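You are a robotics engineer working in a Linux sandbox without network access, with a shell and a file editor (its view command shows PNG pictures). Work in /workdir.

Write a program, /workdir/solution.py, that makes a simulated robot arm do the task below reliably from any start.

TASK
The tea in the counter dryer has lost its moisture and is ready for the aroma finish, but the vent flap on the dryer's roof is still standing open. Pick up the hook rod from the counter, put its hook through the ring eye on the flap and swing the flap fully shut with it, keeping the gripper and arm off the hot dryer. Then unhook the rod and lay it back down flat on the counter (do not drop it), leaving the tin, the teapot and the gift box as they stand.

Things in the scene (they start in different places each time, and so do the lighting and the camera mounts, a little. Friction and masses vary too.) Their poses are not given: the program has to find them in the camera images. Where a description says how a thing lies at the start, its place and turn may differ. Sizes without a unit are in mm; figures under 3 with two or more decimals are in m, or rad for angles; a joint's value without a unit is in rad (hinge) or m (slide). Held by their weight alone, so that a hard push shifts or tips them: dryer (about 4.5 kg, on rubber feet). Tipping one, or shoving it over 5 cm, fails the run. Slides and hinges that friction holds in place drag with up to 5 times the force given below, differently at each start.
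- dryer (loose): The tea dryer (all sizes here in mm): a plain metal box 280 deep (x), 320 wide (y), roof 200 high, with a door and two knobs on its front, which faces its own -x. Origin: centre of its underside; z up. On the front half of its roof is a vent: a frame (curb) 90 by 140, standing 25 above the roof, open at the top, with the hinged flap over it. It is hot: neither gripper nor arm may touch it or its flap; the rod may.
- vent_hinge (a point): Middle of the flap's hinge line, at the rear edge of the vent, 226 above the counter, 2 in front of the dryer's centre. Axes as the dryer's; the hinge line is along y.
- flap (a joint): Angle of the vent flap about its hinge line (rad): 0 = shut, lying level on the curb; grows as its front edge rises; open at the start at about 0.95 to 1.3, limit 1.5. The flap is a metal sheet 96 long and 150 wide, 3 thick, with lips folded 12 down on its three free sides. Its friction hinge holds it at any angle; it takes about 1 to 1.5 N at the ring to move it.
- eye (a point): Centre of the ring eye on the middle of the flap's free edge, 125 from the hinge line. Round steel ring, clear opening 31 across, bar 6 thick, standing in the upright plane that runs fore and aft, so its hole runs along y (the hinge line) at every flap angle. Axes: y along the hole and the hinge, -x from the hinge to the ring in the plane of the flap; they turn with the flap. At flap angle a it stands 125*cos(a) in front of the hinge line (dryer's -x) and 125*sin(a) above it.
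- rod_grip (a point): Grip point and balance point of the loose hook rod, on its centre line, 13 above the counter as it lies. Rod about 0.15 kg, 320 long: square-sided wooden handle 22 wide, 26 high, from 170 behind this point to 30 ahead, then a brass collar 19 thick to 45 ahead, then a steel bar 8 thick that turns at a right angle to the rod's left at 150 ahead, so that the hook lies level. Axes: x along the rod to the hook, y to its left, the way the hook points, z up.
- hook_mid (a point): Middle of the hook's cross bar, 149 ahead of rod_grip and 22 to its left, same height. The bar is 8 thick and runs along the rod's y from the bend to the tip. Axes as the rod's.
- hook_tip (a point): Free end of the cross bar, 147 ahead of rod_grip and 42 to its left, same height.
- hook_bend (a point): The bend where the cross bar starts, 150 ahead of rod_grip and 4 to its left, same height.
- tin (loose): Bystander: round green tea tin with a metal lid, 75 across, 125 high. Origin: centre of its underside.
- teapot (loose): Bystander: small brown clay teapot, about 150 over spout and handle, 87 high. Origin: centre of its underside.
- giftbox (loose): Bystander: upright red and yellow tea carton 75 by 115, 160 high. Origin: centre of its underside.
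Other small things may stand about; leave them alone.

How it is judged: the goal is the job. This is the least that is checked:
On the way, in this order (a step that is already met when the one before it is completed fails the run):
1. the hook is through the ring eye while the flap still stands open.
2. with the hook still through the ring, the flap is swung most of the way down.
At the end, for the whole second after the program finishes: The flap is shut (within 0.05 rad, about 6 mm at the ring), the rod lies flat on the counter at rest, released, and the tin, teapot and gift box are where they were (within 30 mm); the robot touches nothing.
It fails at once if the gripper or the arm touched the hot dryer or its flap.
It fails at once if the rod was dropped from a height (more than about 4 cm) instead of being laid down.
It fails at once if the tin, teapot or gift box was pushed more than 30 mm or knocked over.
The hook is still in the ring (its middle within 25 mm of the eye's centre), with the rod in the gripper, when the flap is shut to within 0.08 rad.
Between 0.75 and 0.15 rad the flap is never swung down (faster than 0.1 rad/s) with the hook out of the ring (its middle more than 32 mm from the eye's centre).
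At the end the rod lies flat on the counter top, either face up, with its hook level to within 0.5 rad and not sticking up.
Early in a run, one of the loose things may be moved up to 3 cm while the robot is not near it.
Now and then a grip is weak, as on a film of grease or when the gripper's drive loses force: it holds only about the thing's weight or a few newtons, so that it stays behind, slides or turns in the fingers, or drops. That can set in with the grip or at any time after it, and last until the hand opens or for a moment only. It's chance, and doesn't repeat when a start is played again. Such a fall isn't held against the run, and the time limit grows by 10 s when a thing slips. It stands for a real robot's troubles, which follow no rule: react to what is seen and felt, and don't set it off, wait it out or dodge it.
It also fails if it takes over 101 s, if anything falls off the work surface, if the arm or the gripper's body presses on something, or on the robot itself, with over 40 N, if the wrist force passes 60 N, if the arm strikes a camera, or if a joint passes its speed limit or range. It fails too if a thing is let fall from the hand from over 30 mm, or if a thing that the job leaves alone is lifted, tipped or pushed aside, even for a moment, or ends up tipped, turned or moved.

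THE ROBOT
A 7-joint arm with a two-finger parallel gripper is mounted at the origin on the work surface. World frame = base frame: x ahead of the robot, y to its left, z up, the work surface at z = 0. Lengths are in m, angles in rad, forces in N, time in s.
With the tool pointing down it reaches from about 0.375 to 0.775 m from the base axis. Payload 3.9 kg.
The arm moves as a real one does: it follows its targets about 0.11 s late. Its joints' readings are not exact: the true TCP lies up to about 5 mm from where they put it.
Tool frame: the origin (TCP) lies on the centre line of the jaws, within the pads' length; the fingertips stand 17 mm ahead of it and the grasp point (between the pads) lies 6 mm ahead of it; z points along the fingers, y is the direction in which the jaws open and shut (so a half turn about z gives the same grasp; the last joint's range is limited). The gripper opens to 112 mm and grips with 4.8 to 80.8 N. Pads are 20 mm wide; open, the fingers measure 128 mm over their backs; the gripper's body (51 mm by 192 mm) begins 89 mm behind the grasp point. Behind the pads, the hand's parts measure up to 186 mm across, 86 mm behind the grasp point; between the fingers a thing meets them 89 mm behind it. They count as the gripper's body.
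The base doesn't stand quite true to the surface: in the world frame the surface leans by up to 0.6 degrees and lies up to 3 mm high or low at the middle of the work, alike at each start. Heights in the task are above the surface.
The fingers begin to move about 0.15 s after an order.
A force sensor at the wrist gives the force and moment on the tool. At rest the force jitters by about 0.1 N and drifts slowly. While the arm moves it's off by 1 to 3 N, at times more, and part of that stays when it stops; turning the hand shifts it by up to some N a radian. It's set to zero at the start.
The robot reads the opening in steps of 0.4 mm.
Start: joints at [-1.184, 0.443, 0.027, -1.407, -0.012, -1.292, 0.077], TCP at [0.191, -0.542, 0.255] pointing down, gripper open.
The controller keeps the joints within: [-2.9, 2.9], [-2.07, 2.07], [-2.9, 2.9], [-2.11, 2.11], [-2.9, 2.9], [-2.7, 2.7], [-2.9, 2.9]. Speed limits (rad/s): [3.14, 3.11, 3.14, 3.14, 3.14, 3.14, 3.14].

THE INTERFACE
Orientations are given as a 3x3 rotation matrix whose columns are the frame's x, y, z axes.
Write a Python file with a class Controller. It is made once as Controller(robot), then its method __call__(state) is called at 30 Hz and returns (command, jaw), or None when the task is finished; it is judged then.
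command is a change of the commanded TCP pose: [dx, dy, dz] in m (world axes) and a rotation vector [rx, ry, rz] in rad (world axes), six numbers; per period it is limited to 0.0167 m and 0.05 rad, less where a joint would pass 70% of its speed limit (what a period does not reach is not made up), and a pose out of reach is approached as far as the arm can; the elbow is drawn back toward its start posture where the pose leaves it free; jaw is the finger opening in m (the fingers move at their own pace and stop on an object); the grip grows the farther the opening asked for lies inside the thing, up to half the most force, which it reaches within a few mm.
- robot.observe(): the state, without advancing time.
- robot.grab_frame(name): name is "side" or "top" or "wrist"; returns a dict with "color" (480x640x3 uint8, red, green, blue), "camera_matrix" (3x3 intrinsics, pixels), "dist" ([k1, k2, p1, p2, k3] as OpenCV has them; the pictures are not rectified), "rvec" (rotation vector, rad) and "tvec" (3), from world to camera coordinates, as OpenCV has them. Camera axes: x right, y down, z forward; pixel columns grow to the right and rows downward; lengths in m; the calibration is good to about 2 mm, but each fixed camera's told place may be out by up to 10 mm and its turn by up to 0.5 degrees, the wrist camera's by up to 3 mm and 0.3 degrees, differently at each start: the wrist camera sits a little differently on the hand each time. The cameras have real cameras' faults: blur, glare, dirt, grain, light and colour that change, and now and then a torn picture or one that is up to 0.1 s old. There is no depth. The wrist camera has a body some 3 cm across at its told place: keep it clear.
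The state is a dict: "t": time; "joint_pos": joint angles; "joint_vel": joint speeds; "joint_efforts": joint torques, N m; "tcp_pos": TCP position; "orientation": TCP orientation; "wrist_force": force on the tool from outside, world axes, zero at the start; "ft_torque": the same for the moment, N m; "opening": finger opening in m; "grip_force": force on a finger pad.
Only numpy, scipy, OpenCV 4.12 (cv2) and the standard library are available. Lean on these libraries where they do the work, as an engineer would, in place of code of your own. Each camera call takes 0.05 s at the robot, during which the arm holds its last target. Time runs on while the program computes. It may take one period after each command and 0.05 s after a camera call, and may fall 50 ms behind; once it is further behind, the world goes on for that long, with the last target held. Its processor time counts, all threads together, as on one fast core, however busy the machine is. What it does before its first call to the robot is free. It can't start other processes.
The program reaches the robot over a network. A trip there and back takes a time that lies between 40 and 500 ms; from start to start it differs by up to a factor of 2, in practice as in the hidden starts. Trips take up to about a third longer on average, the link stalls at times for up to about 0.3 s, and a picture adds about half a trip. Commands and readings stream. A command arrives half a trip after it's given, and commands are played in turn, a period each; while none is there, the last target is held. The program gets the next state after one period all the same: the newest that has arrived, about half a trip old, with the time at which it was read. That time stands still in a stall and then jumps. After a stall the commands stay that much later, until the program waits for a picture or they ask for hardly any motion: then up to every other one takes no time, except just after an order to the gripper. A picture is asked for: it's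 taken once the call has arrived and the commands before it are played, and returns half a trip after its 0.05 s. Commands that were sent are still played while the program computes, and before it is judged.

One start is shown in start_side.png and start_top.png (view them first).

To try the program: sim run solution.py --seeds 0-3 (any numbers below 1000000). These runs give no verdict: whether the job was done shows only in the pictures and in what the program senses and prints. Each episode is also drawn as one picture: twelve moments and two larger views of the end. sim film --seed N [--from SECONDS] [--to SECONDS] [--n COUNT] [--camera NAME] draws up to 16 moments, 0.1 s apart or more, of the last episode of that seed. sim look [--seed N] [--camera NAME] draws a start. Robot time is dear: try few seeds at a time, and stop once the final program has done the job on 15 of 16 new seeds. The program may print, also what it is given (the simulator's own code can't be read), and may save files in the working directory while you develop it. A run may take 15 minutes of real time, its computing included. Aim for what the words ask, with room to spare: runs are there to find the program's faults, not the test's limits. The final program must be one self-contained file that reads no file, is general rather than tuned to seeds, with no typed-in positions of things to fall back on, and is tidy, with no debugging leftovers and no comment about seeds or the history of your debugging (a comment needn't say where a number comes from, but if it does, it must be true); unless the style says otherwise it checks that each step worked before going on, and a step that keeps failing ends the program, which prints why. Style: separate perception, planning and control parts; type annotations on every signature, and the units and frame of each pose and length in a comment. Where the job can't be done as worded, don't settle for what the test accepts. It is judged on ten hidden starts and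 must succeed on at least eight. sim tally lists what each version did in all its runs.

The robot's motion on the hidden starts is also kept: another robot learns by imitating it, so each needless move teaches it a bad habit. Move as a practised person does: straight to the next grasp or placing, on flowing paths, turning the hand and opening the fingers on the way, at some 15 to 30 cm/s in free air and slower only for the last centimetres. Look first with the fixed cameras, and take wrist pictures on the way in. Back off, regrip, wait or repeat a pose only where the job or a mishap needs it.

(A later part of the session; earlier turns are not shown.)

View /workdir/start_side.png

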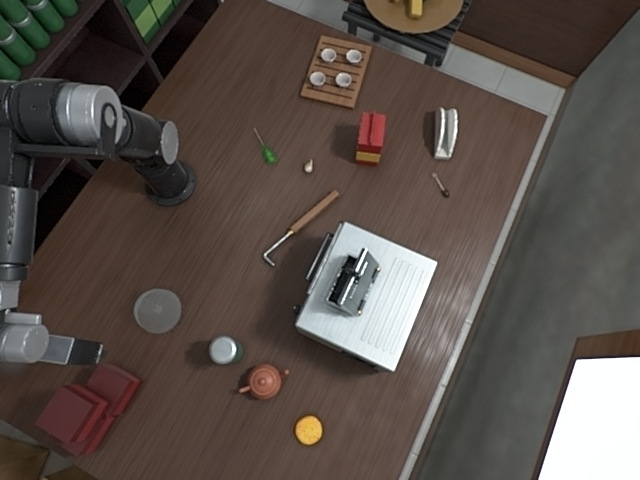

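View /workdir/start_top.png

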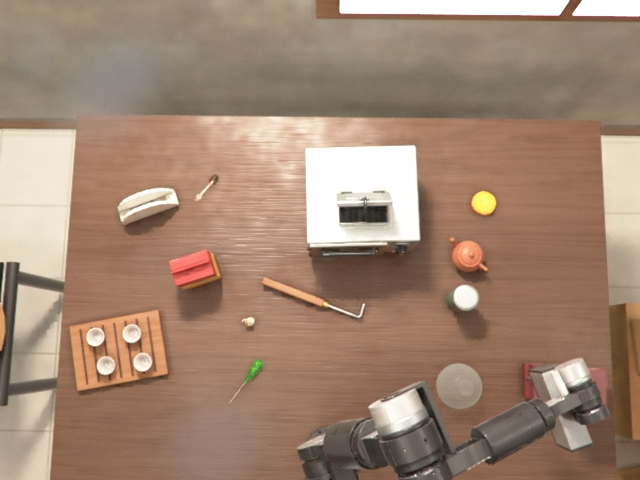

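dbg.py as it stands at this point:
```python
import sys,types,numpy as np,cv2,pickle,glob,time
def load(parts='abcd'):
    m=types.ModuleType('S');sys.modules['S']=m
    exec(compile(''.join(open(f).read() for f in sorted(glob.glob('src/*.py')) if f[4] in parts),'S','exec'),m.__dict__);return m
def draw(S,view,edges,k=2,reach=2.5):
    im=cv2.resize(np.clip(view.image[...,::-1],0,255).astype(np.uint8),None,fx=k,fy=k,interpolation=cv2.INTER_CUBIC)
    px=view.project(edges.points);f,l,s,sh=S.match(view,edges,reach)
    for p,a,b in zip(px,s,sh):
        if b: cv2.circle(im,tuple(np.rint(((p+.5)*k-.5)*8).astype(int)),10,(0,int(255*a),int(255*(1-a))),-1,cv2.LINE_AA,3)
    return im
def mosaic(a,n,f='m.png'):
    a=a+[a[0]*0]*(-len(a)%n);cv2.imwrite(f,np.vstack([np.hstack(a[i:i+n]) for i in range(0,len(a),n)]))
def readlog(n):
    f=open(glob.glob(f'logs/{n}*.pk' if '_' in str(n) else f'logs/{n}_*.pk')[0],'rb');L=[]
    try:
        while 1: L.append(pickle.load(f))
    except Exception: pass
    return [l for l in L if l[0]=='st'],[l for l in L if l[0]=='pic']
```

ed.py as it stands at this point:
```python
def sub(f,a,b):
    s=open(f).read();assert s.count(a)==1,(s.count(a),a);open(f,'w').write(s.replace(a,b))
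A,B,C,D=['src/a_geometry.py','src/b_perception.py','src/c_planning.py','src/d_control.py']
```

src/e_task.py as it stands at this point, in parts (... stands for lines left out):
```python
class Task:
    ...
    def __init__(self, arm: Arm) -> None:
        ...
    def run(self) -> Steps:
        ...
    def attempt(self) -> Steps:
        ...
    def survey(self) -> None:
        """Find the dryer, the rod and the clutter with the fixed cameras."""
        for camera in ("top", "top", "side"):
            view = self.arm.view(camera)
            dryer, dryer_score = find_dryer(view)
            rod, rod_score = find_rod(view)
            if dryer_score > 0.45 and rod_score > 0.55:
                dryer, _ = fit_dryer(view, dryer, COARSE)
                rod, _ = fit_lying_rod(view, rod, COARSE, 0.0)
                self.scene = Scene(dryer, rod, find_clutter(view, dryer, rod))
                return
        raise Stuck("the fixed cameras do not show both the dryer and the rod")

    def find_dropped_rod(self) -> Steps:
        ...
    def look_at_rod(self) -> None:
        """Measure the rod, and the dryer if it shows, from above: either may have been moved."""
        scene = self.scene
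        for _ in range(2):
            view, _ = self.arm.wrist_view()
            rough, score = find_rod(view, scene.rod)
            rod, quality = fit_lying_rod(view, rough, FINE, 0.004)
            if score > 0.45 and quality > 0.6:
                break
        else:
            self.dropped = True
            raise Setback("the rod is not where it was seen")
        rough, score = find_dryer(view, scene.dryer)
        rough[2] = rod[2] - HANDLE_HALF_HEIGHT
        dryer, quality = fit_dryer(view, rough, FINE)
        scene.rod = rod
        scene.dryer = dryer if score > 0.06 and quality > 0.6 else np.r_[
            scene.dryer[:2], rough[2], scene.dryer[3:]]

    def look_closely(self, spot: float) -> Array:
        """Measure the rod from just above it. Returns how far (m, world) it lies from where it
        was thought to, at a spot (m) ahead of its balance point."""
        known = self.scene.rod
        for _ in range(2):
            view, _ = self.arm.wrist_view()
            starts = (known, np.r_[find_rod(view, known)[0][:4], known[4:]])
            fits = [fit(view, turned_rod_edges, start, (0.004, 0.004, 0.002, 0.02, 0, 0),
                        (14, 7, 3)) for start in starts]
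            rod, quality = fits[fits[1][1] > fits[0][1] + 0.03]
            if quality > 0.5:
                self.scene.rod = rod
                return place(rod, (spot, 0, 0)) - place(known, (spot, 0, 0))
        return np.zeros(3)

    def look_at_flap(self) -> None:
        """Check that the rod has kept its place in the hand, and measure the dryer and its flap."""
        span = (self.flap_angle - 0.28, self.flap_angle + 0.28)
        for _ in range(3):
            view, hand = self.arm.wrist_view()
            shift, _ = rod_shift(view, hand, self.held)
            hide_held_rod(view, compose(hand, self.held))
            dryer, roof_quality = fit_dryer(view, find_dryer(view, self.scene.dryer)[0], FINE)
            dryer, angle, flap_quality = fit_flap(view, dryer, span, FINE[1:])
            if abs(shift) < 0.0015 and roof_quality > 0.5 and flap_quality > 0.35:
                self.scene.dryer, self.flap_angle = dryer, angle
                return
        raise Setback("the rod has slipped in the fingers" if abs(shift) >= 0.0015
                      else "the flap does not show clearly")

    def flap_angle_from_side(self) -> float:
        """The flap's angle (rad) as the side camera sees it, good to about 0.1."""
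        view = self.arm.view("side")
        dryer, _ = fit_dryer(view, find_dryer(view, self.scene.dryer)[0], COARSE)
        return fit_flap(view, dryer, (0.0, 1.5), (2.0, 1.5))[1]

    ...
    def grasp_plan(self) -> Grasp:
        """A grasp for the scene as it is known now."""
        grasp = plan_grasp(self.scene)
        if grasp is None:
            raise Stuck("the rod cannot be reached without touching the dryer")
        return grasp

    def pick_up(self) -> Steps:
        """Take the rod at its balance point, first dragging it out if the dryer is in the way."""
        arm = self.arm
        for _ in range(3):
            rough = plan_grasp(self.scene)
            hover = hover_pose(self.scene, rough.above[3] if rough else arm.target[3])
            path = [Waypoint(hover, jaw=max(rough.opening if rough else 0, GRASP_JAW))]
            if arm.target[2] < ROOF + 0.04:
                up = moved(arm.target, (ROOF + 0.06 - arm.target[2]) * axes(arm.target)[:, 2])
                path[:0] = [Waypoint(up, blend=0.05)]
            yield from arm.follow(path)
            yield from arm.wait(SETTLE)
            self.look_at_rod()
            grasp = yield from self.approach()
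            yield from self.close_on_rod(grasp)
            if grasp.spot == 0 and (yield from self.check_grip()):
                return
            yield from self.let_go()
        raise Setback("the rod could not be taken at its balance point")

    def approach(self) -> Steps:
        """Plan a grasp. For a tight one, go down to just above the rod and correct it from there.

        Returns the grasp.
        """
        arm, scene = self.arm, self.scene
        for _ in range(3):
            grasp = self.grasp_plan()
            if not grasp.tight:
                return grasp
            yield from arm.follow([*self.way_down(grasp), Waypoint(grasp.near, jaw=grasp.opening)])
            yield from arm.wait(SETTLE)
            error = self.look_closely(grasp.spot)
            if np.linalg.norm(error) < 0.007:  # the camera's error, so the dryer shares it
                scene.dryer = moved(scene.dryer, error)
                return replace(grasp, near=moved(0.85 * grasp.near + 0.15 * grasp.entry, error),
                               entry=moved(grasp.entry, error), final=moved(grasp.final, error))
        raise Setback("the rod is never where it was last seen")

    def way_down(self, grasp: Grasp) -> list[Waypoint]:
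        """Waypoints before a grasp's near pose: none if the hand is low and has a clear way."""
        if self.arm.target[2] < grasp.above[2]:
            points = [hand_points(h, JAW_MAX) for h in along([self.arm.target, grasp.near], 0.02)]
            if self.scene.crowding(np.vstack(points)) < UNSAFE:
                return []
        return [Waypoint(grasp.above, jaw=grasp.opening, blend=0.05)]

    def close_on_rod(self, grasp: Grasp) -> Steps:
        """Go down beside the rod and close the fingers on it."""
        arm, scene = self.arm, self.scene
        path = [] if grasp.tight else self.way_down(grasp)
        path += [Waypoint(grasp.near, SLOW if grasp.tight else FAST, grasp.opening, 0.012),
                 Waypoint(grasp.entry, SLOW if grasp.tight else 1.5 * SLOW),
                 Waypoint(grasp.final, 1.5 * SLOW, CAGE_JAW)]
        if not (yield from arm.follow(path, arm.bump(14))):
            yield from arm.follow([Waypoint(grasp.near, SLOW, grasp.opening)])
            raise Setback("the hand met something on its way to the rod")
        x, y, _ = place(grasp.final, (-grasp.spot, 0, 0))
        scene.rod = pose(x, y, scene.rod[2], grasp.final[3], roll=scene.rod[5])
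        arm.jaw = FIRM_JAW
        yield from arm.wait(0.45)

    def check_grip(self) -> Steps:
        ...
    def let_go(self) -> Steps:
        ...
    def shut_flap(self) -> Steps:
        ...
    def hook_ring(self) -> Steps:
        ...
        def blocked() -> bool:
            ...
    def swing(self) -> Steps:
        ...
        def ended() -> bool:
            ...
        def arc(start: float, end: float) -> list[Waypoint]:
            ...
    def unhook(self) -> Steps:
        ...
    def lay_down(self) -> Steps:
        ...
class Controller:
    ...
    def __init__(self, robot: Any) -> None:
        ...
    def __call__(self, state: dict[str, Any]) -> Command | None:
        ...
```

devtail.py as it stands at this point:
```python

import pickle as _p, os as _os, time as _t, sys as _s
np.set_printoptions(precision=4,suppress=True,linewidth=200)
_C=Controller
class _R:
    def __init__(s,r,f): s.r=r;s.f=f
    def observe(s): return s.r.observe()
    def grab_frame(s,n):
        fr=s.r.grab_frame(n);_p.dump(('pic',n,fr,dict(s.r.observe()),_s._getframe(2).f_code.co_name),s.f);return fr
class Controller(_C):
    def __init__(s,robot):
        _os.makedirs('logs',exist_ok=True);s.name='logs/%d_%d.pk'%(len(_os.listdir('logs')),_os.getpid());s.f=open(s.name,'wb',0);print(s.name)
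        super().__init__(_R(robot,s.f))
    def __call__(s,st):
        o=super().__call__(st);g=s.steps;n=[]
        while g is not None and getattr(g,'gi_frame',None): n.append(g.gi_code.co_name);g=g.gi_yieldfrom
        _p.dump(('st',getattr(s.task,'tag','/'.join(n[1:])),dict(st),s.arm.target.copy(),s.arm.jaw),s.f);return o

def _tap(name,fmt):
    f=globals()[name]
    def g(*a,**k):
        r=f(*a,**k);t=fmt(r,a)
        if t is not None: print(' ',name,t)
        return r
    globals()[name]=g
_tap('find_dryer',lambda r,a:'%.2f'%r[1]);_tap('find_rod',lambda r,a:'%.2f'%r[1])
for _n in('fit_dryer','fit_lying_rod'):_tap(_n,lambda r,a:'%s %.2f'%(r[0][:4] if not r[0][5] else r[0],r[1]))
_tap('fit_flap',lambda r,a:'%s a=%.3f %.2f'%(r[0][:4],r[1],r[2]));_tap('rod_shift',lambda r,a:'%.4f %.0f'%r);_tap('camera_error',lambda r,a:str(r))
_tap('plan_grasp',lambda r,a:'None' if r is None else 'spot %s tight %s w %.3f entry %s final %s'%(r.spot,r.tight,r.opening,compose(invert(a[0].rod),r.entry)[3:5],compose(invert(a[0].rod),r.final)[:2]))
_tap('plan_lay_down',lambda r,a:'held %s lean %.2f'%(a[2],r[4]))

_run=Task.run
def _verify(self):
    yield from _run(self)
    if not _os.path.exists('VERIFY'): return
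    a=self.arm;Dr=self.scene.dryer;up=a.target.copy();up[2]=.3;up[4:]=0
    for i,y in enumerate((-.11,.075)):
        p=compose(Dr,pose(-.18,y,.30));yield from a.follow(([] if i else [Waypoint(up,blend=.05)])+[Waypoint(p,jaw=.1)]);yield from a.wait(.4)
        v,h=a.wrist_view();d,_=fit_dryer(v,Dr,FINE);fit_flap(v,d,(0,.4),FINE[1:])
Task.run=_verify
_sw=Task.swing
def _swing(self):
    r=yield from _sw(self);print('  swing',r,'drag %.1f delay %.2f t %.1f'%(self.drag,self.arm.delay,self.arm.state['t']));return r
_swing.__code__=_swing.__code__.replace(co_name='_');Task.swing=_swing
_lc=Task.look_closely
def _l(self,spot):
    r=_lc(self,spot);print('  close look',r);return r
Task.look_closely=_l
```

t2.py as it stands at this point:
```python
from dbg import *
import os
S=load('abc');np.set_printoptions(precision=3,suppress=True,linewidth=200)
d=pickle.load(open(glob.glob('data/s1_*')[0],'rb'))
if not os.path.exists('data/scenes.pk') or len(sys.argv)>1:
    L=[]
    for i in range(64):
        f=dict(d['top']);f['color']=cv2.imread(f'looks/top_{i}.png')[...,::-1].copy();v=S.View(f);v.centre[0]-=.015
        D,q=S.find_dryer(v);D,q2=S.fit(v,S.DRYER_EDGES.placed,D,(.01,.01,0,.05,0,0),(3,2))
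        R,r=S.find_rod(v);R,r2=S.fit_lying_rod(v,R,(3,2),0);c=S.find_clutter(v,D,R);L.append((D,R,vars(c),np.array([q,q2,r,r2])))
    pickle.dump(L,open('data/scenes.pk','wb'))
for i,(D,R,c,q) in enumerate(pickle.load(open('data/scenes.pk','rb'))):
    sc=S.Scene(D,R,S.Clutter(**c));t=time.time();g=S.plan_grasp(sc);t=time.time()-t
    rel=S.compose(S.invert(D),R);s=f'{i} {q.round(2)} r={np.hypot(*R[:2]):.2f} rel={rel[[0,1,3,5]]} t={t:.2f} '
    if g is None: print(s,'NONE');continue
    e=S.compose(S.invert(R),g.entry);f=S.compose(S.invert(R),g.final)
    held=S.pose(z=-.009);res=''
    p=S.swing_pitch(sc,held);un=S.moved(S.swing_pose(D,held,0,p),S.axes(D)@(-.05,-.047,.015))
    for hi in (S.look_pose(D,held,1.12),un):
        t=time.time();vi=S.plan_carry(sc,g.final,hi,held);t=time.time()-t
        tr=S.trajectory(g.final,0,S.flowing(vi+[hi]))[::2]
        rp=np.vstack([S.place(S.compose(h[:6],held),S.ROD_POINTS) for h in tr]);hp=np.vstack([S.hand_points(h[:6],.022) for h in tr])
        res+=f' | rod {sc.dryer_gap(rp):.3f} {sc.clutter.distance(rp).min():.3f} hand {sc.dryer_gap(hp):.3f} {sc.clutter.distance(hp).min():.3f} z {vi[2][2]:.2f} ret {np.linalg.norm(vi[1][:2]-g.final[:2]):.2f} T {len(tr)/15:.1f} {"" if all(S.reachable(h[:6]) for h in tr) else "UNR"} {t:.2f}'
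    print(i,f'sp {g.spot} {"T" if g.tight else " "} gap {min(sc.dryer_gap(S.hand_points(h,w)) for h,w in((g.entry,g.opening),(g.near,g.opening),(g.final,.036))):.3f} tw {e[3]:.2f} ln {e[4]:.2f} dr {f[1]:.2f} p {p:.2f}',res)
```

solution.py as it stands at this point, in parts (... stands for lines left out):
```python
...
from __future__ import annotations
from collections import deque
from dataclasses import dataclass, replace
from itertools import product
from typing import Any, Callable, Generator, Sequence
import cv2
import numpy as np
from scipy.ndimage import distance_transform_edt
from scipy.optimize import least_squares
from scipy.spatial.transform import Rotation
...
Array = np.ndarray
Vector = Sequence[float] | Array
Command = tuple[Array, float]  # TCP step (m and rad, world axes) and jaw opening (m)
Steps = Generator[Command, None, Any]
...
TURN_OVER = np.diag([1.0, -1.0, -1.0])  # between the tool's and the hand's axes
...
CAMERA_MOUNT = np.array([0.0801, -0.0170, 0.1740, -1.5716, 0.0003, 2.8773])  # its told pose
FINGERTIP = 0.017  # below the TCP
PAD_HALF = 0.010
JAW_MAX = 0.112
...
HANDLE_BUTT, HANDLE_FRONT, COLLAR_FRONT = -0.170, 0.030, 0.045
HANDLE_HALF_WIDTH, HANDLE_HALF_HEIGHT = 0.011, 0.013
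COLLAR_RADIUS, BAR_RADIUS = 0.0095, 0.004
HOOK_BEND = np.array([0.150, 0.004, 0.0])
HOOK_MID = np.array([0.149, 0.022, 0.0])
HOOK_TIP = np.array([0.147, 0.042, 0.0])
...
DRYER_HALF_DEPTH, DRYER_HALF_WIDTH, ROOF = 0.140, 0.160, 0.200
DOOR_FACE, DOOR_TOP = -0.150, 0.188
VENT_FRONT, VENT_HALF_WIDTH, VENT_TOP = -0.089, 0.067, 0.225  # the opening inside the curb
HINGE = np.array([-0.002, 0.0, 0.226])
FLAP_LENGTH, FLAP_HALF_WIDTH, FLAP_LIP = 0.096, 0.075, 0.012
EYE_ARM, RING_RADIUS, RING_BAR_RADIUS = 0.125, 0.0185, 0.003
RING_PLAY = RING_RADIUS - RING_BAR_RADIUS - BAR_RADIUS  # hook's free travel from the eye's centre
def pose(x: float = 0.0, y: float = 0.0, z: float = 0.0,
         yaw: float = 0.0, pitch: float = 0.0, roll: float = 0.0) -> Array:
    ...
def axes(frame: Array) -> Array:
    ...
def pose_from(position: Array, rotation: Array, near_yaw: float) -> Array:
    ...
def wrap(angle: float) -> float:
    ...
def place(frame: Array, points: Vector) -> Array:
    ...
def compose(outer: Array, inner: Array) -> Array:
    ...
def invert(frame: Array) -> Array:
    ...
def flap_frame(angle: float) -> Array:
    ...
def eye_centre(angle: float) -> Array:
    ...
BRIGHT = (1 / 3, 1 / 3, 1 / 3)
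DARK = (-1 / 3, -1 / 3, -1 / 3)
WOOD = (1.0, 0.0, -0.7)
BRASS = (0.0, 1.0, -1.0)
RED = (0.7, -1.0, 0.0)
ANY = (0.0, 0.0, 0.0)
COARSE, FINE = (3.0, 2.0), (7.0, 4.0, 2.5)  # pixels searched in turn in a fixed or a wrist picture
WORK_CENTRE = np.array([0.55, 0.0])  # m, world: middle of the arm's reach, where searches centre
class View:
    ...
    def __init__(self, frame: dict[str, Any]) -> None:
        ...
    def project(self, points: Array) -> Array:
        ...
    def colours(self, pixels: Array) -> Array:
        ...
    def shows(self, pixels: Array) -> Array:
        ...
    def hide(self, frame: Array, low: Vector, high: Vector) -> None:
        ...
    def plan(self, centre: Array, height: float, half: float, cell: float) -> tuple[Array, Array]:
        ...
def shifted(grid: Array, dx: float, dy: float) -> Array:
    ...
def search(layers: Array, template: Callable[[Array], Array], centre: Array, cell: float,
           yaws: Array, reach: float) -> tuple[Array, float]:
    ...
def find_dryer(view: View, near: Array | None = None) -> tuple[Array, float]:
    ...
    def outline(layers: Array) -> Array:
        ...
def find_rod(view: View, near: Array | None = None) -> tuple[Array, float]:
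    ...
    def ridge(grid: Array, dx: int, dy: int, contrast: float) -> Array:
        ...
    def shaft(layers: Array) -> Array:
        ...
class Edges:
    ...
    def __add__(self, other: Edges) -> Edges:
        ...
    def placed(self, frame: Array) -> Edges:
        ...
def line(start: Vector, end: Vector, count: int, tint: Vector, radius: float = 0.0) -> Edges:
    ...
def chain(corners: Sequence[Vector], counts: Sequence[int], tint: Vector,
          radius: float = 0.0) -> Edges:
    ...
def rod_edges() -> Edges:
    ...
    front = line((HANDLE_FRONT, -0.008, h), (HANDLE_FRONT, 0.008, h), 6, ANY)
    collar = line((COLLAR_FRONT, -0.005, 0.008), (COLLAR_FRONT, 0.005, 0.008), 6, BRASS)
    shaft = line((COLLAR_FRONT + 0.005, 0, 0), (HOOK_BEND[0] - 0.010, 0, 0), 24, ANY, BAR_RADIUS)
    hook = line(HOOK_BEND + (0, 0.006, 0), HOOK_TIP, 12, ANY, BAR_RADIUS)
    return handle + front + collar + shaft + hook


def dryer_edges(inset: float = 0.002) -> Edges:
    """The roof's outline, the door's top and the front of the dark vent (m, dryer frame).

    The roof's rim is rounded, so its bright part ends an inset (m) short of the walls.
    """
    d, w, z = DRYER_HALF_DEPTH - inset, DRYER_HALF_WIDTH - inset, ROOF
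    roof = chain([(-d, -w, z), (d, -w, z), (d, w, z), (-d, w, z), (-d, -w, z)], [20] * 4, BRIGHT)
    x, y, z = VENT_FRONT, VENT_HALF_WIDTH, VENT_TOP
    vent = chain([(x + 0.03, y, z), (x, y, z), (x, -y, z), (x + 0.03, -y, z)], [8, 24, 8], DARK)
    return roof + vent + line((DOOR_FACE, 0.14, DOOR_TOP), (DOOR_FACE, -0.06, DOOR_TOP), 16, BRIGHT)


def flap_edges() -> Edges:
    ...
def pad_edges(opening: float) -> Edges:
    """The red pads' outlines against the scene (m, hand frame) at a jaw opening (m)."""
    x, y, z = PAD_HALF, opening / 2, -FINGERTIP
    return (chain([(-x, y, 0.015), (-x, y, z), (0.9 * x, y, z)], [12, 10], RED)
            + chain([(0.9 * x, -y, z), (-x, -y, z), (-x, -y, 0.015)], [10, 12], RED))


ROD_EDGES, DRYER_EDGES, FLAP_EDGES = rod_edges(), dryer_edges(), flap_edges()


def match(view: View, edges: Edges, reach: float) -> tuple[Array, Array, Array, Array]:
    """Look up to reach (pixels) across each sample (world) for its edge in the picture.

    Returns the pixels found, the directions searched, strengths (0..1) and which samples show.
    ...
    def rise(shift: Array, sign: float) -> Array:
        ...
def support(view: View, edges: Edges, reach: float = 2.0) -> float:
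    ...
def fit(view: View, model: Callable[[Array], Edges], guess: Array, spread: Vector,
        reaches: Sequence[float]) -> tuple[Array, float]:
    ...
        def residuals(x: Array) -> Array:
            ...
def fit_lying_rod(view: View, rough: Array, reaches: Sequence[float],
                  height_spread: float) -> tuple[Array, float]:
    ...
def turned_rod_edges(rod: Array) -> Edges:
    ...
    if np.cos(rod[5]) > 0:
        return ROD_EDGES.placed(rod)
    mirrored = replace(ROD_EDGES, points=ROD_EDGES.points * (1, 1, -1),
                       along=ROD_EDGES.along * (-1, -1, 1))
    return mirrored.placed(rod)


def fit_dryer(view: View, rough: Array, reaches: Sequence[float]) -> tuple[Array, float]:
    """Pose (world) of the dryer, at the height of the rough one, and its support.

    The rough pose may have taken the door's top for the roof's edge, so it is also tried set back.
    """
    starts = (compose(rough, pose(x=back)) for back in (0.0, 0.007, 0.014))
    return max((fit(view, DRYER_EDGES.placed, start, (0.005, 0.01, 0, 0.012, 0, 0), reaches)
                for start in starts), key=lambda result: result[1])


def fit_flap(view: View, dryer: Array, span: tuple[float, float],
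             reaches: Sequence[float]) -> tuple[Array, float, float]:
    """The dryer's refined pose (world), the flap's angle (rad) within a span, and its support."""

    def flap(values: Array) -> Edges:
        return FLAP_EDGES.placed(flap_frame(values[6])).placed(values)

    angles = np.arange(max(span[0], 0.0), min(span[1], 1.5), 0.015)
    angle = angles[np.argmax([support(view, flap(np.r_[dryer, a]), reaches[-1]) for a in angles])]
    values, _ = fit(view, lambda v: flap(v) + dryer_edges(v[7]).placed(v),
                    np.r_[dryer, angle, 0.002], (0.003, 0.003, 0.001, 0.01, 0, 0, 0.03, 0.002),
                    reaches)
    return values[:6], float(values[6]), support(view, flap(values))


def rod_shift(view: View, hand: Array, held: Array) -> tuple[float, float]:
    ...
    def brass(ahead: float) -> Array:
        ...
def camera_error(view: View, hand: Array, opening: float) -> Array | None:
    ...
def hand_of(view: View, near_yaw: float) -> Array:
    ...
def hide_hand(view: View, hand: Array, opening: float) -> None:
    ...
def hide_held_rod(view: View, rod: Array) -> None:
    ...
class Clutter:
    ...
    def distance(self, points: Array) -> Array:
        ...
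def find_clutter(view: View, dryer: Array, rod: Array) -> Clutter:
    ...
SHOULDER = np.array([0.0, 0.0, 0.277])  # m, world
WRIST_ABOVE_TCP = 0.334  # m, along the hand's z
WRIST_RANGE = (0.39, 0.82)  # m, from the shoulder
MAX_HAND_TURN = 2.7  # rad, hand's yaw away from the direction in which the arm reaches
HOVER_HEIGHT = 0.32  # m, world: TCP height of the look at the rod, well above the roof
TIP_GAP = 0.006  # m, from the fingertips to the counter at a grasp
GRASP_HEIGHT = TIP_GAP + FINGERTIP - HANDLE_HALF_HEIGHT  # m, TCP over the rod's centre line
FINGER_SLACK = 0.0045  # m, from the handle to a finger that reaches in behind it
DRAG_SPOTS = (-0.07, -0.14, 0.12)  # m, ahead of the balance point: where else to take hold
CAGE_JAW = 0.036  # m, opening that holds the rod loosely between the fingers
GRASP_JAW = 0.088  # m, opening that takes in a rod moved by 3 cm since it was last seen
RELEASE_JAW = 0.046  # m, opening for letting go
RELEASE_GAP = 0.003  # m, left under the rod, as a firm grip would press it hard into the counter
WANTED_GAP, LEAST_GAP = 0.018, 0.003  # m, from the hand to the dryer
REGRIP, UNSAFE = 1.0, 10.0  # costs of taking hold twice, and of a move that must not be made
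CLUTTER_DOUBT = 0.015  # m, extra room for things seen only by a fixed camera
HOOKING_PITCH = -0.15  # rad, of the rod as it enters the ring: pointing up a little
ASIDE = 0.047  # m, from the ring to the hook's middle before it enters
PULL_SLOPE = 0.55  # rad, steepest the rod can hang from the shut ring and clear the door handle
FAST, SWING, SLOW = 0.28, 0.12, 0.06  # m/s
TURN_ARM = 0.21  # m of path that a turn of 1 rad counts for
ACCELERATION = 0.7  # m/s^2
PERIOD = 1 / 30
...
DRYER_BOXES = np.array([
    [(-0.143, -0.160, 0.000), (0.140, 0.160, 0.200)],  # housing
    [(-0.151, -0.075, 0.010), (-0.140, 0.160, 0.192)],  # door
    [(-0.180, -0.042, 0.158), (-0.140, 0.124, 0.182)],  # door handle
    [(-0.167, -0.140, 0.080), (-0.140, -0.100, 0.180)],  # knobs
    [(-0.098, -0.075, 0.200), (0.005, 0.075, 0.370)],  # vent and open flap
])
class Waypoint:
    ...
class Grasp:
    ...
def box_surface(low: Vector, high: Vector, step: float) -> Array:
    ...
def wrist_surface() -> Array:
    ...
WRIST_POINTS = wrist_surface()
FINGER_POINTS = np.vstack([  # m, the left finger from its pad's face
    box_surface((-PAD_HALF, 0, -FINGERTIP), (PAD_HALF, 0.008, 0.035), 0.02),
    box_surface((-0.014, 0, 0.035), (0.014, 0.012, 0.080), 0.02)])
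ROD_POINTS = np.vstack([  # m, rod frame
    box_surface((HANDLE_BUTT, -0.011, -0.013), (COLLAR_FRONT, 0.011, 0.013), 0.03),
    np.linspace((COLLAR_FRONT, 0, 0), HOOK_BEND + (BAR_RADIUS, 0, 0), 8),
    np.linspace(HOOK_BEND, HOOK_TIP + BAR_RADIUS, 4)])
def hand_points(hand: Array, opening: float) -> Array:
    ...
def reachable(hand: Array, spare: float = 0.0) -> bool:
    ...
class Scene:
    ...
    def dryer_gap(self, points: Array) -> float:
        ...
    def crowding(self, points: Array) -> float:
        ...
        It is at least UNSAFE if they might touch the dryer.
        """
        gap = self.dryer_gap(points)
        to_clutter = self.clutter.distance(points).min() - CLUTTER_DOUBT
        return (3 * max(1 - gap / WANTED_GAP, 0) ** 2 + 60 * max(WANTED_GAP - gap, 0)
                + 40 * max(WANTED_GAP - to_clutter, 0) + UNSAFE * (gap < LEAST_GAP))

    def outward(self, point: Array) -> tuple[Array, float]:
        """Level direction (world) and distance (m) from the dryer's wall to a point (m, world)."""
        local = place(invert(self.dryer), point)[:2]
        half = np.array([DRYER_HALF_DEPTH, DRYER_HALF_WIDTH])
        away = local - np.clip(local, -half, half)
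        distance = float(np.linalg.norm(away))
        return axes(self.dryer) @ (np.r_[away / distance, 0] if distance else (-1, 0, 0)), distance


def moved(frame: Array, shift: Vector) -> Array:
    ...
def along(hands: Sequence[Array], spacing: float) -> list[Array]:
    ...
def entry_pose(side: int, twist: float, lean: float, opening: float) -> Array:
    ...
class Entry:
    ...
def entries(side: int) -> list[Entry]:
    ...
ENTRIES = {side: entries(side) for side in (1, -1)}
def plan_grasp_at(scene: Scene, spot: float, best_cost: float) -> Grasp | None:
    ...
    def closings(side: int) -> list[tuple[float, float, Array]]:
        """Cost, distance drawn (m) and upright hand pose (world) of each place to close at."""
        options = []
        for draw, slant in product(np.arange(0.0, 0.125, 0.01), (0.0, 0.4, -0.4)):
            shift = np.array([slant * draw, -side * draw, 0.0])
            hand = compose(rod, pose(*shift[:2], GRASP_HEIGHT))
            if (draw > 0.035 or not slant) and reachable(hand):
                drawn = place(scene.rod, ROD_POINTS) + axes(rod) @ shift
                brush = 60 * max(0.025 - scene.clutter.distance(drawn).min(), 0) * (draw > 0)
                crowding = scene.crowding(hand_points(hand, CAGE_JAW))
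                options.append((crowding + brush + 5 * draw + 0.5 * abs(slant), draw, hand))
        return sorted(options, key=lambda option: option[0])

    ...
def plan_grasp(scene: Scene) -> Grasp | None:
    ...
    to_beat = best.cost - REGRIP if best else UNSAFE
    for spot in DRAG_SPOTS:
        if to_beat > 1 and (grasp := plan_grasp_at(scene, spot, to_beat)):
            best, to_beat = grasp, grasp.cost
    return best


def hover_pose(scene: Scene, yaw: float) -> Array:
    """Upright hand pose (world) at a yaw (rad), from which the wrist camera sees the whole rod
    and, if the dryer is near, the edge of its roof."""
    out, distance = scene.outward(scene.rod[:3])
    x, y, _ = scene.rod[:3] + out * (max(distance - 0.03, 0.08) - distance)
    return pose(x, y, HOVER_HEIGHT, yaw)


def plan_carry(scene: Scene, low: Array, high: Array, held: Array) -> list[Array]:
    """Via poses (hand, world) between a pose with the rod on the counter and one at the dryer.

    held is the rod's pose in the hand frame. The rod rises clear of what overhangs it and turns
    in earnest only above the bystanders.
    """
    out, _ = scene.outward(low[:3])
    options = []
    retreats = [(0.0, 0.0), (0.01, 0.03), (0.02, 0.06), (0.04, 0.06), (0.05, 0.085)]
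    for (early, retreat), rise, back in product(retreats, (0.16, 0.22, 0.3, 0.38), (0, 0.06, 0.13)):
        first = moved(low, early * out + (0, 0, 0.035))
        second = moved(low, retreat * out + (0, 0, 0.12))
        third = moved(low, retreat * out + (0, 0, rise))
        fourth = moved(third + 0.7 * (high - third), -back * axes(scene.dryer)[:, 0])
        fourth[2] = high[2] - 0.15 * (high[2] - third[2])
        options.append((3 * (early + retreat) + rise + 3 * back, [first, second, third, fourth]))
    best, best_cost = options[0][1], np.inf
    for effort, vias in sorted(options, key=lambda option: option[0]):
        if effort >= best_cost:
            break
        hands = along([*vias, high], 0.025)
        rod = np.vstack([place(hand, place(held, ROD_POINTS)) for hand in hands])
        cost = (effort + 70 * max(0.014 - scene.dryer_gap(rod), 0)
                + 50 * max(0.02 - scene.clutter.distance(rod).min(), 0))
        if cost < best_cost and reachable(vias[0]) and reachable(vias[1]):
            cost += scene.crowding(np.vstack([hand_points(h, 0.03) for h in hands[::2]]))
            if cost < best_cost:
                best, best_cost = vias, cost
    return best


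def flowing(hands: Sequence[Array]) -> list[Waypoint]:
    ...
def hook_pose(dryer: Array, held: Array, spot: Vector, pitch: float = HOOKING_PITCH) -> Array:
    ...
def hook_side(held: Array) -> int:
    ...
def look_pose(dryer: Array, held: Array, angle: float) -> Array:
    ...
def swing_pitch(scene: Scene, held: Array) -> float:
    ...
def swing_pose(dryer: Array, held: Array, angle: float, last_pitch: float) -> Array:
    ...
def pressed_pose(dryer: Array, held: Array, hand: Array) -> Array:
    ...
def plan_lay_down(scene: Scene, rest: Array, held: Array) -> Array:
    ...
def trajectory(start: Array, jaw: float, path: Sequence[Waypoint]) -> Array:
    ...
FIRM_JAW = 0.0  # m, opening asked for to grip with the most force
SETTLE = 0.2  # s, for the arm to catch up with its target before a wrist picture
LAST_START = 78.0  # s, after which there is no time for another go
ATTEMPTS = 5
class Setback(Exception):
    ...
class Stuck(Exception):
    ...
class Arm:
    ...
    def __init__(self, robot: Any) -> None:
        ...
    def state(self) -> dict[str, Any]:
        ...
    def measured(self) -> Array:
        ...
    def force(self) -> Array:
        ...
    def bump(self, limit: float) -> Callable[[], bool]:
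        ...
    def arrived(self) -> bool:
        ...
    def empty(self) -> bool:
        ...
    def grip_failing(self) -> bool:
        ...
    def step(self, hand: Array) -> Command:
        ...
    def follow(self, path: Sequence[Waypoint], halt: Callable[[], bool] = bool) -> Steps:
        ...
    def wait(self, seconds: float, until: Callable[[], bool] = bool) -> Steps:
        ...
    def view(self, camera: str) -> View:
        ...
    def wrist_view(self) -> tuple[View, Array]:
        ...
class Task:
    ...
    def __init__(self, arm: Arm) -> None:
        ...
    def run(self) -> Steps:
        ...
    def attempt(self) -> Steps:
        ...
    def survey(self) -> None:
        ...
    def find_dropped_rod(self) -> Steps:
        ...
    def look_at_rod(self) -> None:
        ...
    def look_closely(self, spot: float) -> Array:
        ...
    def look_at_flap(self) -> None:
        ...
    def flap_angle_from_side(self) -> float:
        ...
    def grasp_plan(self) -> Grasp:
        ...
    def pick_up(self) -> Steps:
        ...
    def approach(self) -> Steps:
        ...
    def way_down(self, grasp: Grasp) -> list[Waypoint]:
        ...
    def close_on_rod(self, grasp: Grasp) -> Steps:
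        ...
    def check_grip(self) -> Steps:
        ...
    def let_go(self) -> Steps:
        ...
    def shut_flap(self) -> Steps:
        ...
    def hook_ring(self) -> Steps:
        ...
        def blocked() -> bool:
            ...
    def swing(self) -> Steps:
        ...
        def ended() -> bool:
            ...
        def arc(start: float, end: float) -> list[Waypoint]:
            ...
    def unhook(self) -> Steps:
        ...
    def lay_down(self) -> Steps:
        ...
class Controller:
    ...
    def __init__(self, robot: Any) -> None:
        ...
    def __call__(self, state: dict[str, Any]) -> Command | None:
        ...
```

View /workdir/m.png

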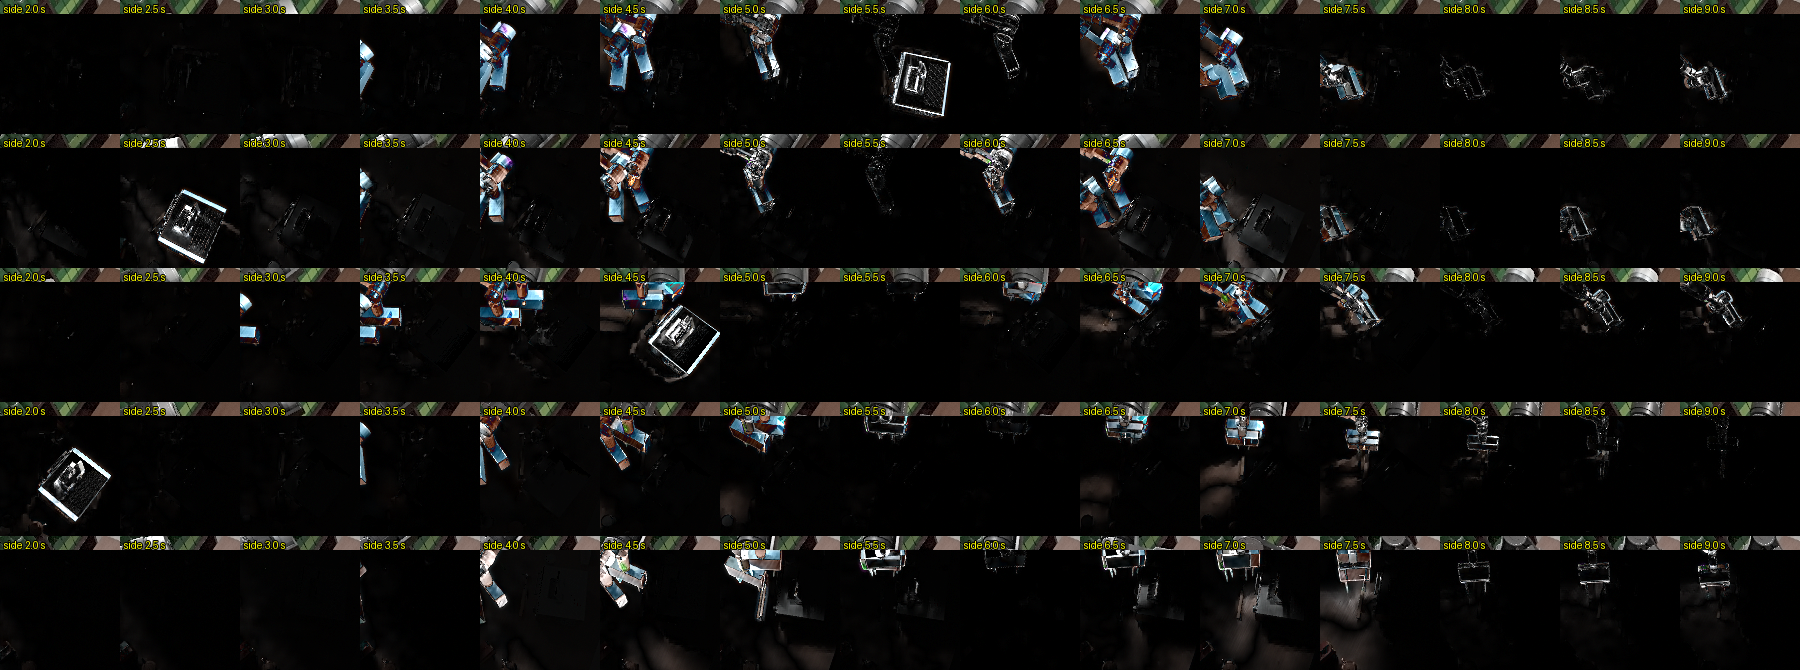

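```bash
cd /workdir; cat > stereo.py <<'E'
from dbg import *
from scipy.optimize import minimize
S=load('abc');np.set_printoptions(precision=4,suppress=True,linewidth=200)
t=np.linspace(-2.6,2.6,41);ring=S.chain(np.c_[-.125-.0185*np.cos(t),0*t,.0185*np.sin(t)],[1]*40,S.DARK,.003)
for n,cs,D in [(6,[.0015,0,-.0021],(.7735,-.0011,-.0009,.2049)),(4,[0,-.0022,.0004],(.7521,-.0729,-.003,.0392)),(5,[-.0006,-.0001,-.0018],(.7718,.084,-.0039,-.2545))]:
    st,pics=readlog(n);D=S.pose(*D);V=[]
    for p in pics[-2:]:
        v=S.View(p[2]);h=S.hand_of(v,0);v.centre+=S.axes(h)@cs;V.append(v)
    def tri(model,g,sp):
        x=np.array(g,float)
        for r in (8,4,2.5):
            M=[S.match(v,model(x),r) for v in V]
            x=S.least_squares(lambda x:np.concatenate([m[2]*((v.project(model(x).points)-m[0])*m[1]).sum(1) for v,m in zip(V,M)]+[(x-g)/sp]),x,loss='soft_l1',x_scale=sp).x
        return x
    r=tri(lambda x:ring.placed(S.pose(*(S.HINGE+x))).placed(D),[0,0,0],[.01]*3)
    roof=S.line((-.138,-.158,.2),(0,-.158,.2),30,S.BRIGHT);o=tri(lambda x:roof.placed(S.pose(0,*x)).placed(D),[0,0],[.01]*2)
    print(n,'ring offset mm',1e3*r,'roof edge y,z',1e3*o)
    sc=S.Scene(D,D,None);g=[(sc.dryer_gap(S.hand_points(S.pose_from(s['tcp_pos'],s['orientation']@S.TURN_OVER,0),s['opening'])),s['t'],tag) for _,tag,s,_,_ in st if tag.count('/')>1 and s['t']>5];print('  least gap',min(g))
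E
python3 stereo.py
python3 - <<'E'
from ed import *
E_='src/e_task.py'
sub(C,'''        for draw, slant in product(np.arange(0.0, 0.125, 0.01), (0.0, 0.4, -0.4)):
            shift = np.array([slant * draw, -side * draw, 0.0])
            hand = compose(rod, pose(*shift[:2], GRASP_HEIGHT))
            if (draw > 0.035 or not slant) and reachable(hand):
                drawn = place(scene.rod, ROD_POINTS) + axes(rod) @ shift
                brush = 60 * max(0.025 - scene.clutter.distance(drawn).min(), 0) * (draw > 0)
                crowding = scene.crowding(hand_points(hand, CAGE_JAW))
                options.append((crowding + brush + 5 * draw + 0.5 * abs(slant), draw, hand))
''','''        # Held off its balance point, the rod may be swung about its other end instead.
        levers = (np.inf, spot - (HANDLE_BUTT if spot > 0 else HOOK_BEND[0])) if spot else (np.inf,)
        for draw, lever in product(np.arange(0.0, 0.125, 0.01), levers):
            hand = compose(rod, pose(y=-side * draw, z=GRASP_HEIGHT, yaw=-side * draw / lever))
            if reachable(hand):
                drawn = compose(hand, pose(-spot, 0, -GRASP_HEIGHT, roll=scene.rod[5]))
                crowding = scene.crowding(hand_points(hand, CAGE_JAW))
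                options.append((crowding + (draw > 0) * scene.brushing(drawn) + 5 * draw, draw, hand))
''')
sub(C,'''    def outward(''','''    def brushing(self, rod: Array) -> float:
        """Cost of having the rod, at a pose (world), near the clutter."""
        return 60 * max(0.025 - self.clutter.distance(place(rod, ROD_POINTS)).min(), 0)

    def outward(''')
sub(C,'''def hover_pose(''','''def plan_drag(scene: Scene, hand: Array) -> Array:
    """Level shift (m, world) by which a hand (pose, world) that holds the rod on the counter should
    drag it, to leave room for a plain grasp at its balance point."""

    def cost(shift: Array) -> float:
        plain = np.r_[scene.rod[:2] + shift[:2], hand[2:]]
        if not (reachable(plain) and reachable(moved(hand, shift))):
            return np.inf
        rods = [moved(scene.rod, share * shift) for share in (0.3, 0.65, 1.0)]
        hands = [hand_points(moved(hand, share * shift), RELEASE_JAW) for share in (0.5, 1.0)]
        return (4 * np.linalg.norm(shift) + sum(map(scene.brushing, rods))
                + 100 * max(0.005 - scene.dryer_gap(place(rods[-1], ROD_POINTS)), 0)
                + min(scene.crowding(hand_points(plain, GRASP_JAW)), 3)
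                + scene.crowding(np.vstack(hands)))

    steps = np.arange(-0.1, 0.11, 0.02)
    return min((axes(hand) @ (x, y, 0) for x, y in product(steps, steps)), key=cost)


def hover_pose(''')
sub(C,"                + 50 * max(0.02 - scene.clutter.distance(rod).min(), 0))","                + 50 * max(0.025 - scene.clutter.distance(rod).min(), 0))")
sub(B,"def dryer_edges(inset: float = 0.002) -> Edges:","def dryer_edges(vent_open: bool, inset: float = 0.002) -> Edges:")
sub(B,'''    return roof + vent + line((DOOR_FACE, 0.14, DOOR_TOP), (DOOR_FACE, -0.06, DOOR_TOP), 16, BRIGHT)
''','''    door = line((DOOR_FACE, 0.14, DOOR_TOP), (DOOR_FACE, -0.06, DOOR_TOP), 16, BRIGHT)
    return roof + door + vent if vent_open else roof + door
''')
sub(B,"ROD_EDGES, DRYER_EDGES, FLAP_EDGES = rod_edges(), dryer_edges(), flap_edges()","ROD_EDGES, FLAP_EDGES = rod_edges(), flap_edges()\nVENT_SHOWS = 0.6  # rad, flap angle above which the vent shows from above")
sub(B,"def fit_dryer(view: View, rough: Array, reaches: Sequence[float]) -> tuple[Array, float]:","def fit_dryer(view: View, rough: Array, flap_angle: float,\n              reaches: Sequence[float]) -> tuple[Array, float]:")
sub(B,"    starts = (compose(rough, pose(x=back))","    edges = dryer_edges(flap_angle > VENT_SHOWS)\n    starts = (compose(rough, pose(x=back))")
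sub(B,"fit(view, DRYER_EDGES.placed, start, (0.005, 0.01, 0, 0.012, 0, 0), reaches)","fit(view, edges.placed, start, (0.005, 0.01, 0, 0.012, 0, 0), reaches)")
sub(B,"dryer_edges(v[7])","dryer_edges(angle > VENT_SHOWS, v[7])")
sub(E_,"fit_dryer(view, dryer, COARSE)","fit_dryer(view, dryer, self.flap_angle, COARSE)")
sub(E_,"fit_dryer(view, rough, FINE)","fit_dryer(view, rough, self.flap_angle, FINE)")
sub(E_,"            dryer, roof_quality = fit_dryer(view, find_dryer(view, self.scene.dryer)[0], FINE)","            dryer, _ = find_dryer(view, self.scene.dryer)\n            dryer, roof_quality = fit_dryer(view, dryer, self.flap_angle, FINE)")
sub(E_,"fit_dryer(view, find_dryer(view, self.scene.dryer)[0], COARSE)","fit_dryer(view, find_dryer(view, self.scene.dryer)[0], 0.0, COARSE)")
s=open(E_).read();a=s.index("    def pick_up");b=s.index("    def close_on_rod")
s=s[:a]+'''    def pick_up(self) -> Steps:
        """Take the rod at its balance point, first dragging it out if the dryer is in the way."""
        arm, scene = self.arm, self.scene
        rough = plan_grasp(scene)
        hover = hover_pose(scene, rough.above[3] if rough else arm.target[3])
        yield from arm.follow([*self.way_up(ROOF + 0.06),
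                               Waypoint(hover, jaw=max(rough.opening if rough else 0, GRASP_JAW))])
        yield from arm.wait(SETTLE)
        self.look_at_rod()
        for regrip in (False, True, True):
            grasp = yield from self.approach(regrip)
            yield from self.close_on_rod(grasp)
            if grasp.spot:
                shift = plan_drag(scene, arm.target)
                yield from arm.follow([Waypoint(moved(arm.target, shift), SWING)], arm.bump(20))
                scene.rod = moved(scene.rod, shift)
            elif (yield from self.check_grip()):
                return
            yield from self.let_go()
        raise Setback("the rod could not be taken at its balance point")

    def approach(self, regrip: bool) -> Steps:
        """Plan a grasp and return it. For a tight one, or if the hand has just moved the rod,
        go to just above the rod and correct the grasp from there."""
        arm, scene = self.arm, self.scene
        for _ in range(3):
            grasp = self.grasp_plan()
            if not (grasp.tight or regrip):
                return grasp
            yield from arm.follow([*self.way_down(grasp), Waypoint(grasp.near, jaw=grasp.opening)])
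            yield from arm.wait(SETTLE)
            error = self.look_closely(grasp.spot)
            if np.linalg.norm(error) < (0.007 if grasp.tight else 0.012):
                scene.dryer = moved(scene.dryer, error * (not regrip))  # a camera's error is shared
                return replace(grasp, near=moved(0.85 * grasp.near + 0.15 * grasp.entry, error),
                               entry=moved(grasp.entry, error), final=moved(grasp.final, error))
        raise Setback("the rod is never where it was last seen")

    def way_up(self, height: float) -> list[Waypoint]:
        """A waypoint that draws the hand back along its axis to about a height (m), if it is lower."""
        hand = self.arm.target
        up = moved(hand, (height - hand[2]) * axes(hand)[:, 2])
        return [Waypoint(up, blend=0.2 * height)] if hand[2] < height - 0.015 else []

    def way_down(self, grasp: Grasp) -> list[Waypoint]:
        """Waypoints before a grasp's near pose: straight across if the hand is low and has room."""
        if self.arm.target[2] < grasp.above[2]:
            path = self.way_up(0.06)
            hands = along([self.arm.target, *(waypoint.hand for waypoint in path), grasp.near], 0.02)
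            if self.scene.crowding(np.vstack([hand_points(h, grasp.opening) for h in hands])) < 1.5:
                return path
        return [*self.way_up(ROOF + 0.03 if self.arm.target[2] < ROOF else 0.0),
                Waypoint(grasp.above, jaw=grasp.opening, blend=0.05)]

'''+s[b:]
open(E_,'w').write(s)
sub(E_,'''        path = [] if grasp.tight else self.way_down(grasp)
        path += [Waypoint(grasp.near, SLOW if grasp.tight else FAST, grasp.opening, 0.012),''','''        close_by = np.linalg.norm(arm.target[:3] - grasp.near[:3]) < 0.03
        path = [] if close_by else self.way_down(grasp)
        path += [Waypoint(grasp.near, SLOW if close_by else FAST, grasp.opening, 0.012),''')
sub(E_,'''                return place(rod, (spot, 0, 0)) - place(known, (spot, 0, 0))
        return np.zeros(3)
''','''                return place(rod, (spot, 0, 0)) - place(known, (spot, 0, 0))
        raise Setback("the rod does not show between the fingers")
''')
sub('devtail.py',"fit_dryer(v,Dr,FINE)","fit_dryer(v,Dr,0,FINE)")
open('devtail.py','a').write("_tap('plan_drag',lambda r,a:str(r))\n")
s=open('t2.py').read().replace("D,q2=S.fit(v,S.DRYER_EDGES.placed,D,(.01,.01,0,.05,0,0),(3,2))","D,q2=S.fit_dryer(v,D,1,(3,2))")
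s=s.replace("    held=S.pose(z=-.009);res=''","""    held=S.pose(z=-.009);res='t %.2f'%t
    if g.spot:
        sc.rod=S.compose(g.final,S.pose(-g.spot,0,-S.GRASP_HEIGHT));b0=sc.brushing(sc.rod);t=time.time();sh=S.plan_drag(sc,g.final);t=time.time()-t;sc.rod=S.moved(sc.rod,sh);g2=S.plan_grasp(sc)
        print(i,f'DRAG sp {g.spot} cost {g.cost:.2f} tw {e[3]:.2f} ln {e[4]:.2f} dr {f[1]:.2f} yaw {f[3]:.2f} brush {b0:.2f}',sh,res,f'{t:.2f} then',g2.spot,g2.tight,round(g2.cost,2));continue""")
open('t2.py','w').write(s)
E
python3 t2.py x| awk '/NONE/ || / gap 0.00/ || / gap 0.01[012]/ || /DRAG/ || /t [1-9]\./ || /hand 0.00/ || /UNR/ {print}' | cut -c1-150
```

```text
6 ring offset mm [-1.7353 -0.3087 -1.8714] roof edge y,z [ 1.0989 -0.1195]
  least gap (-2.7667548261167685e-05, 9.75, 'run/attempt/pick_up/close_on_rod/follow')
4 ring offset mm [-1.9137 -0.6328  0.5429] roof edge y,z [ 0.316  -0.0327]
  least gap (0.016379687863370518, 9.775, 'run/attempt/pick_up/close_on_rod/follow')
5 ring offset mm [-1.2831 -0.6315  1.4298] roof edge y,z [ 0.6604 -0.0766]
  least gap (0.015159446321019406, 9.0667, 'run/attempt/pick_up/close_on_rod/follow')
0 DRAG sp 0.12 cost 0.41 tw 0.00 ln -0.00 dr -0.03 yaw 0.00 brush 0.00 [-0.039 -0.021  0.   ] t 0.23 0.13 then 0.0 False 0.19
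9 DRAG sp -0.07 cost 0.72 tw 0.21 ln -0.00 dr 0.04 yaw -0.18 brush 0.00 [-0.037 -0.026  0.   ] t 0.09 0.11 then 0.0 False 0.0
14 DRAG sp -0.07 cost 2.55 tw -0.63 ln -0.55 dr 0.06 yaw -0.27 brush 0.00 [-0.048 -0.029  0.   ] t 0.31 0.13 then 0.0 False 0.0
21 DRAG sp 0.12 cost 0.99 tw -0.21 ln 0.20 dr -0.06 yaw -0.21 brush 0.00 [-0.061 -0.056  0.   ] t 0.21 0.11 then 0.0 False 0.1
24 DRAG sp 0.12 cost 1.17 tw -0.21 ln 0.55 dr -0.07 yaw -0.24 brush 0.00 [-0.051 -0.025  0.   ] t 0.28 0.12 then 0.0 False 0.0
35 DRAG sp -0.07 cost 0.61 tw 0.00 ln -0.00 dr -0.04 yaw 0.00 brush 0.00 [-0.02  -0.003  0.   ] t 0.15 0.11 then 0.0 False 0.02
39 DRAG sp -0.14 cost 2.47 tw 0.42 ln -0.55 dr -0.07 yaw 0.24 brush 0.00 [-0.072 -0.106  0.   ] t 0.34 0.13 then 0.0 False 0.0
41 DRAG sp -0.07 cost 0.75 tw 0.00 ln -0.00 dr 0.04 yaw -0.18 brush 0.00 [-0.018 -0.041  0.   ] t 0.12 0.14 then 0.0 False 0.0
51 DRAG sp -0.14 cost 0.41 tw 0.00 ln -0.00 dr -0.03 yaw 0.00 brush 0.00 [-0.048  0.09   0.   ] t 0.20 0.13 then 0.0 False 0.0
54 DRAG sp -0.07 cost 1.86 tw -0.84 ln -0.55 dr 0.07 yaw -0.32 brush 0.00 [-0.055 -0.015  0.   ] t 0.35 0.12 then 0.0 False 0.0
56 DRAG sp -0.07 cost 0.34 tw 0.00 ln -0.00 dr 0.02 yaw 0.00 brush 0.00 [-0.053  0.02   0.   ] t 0.13 0.14 then 0.0 False 0.0
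```

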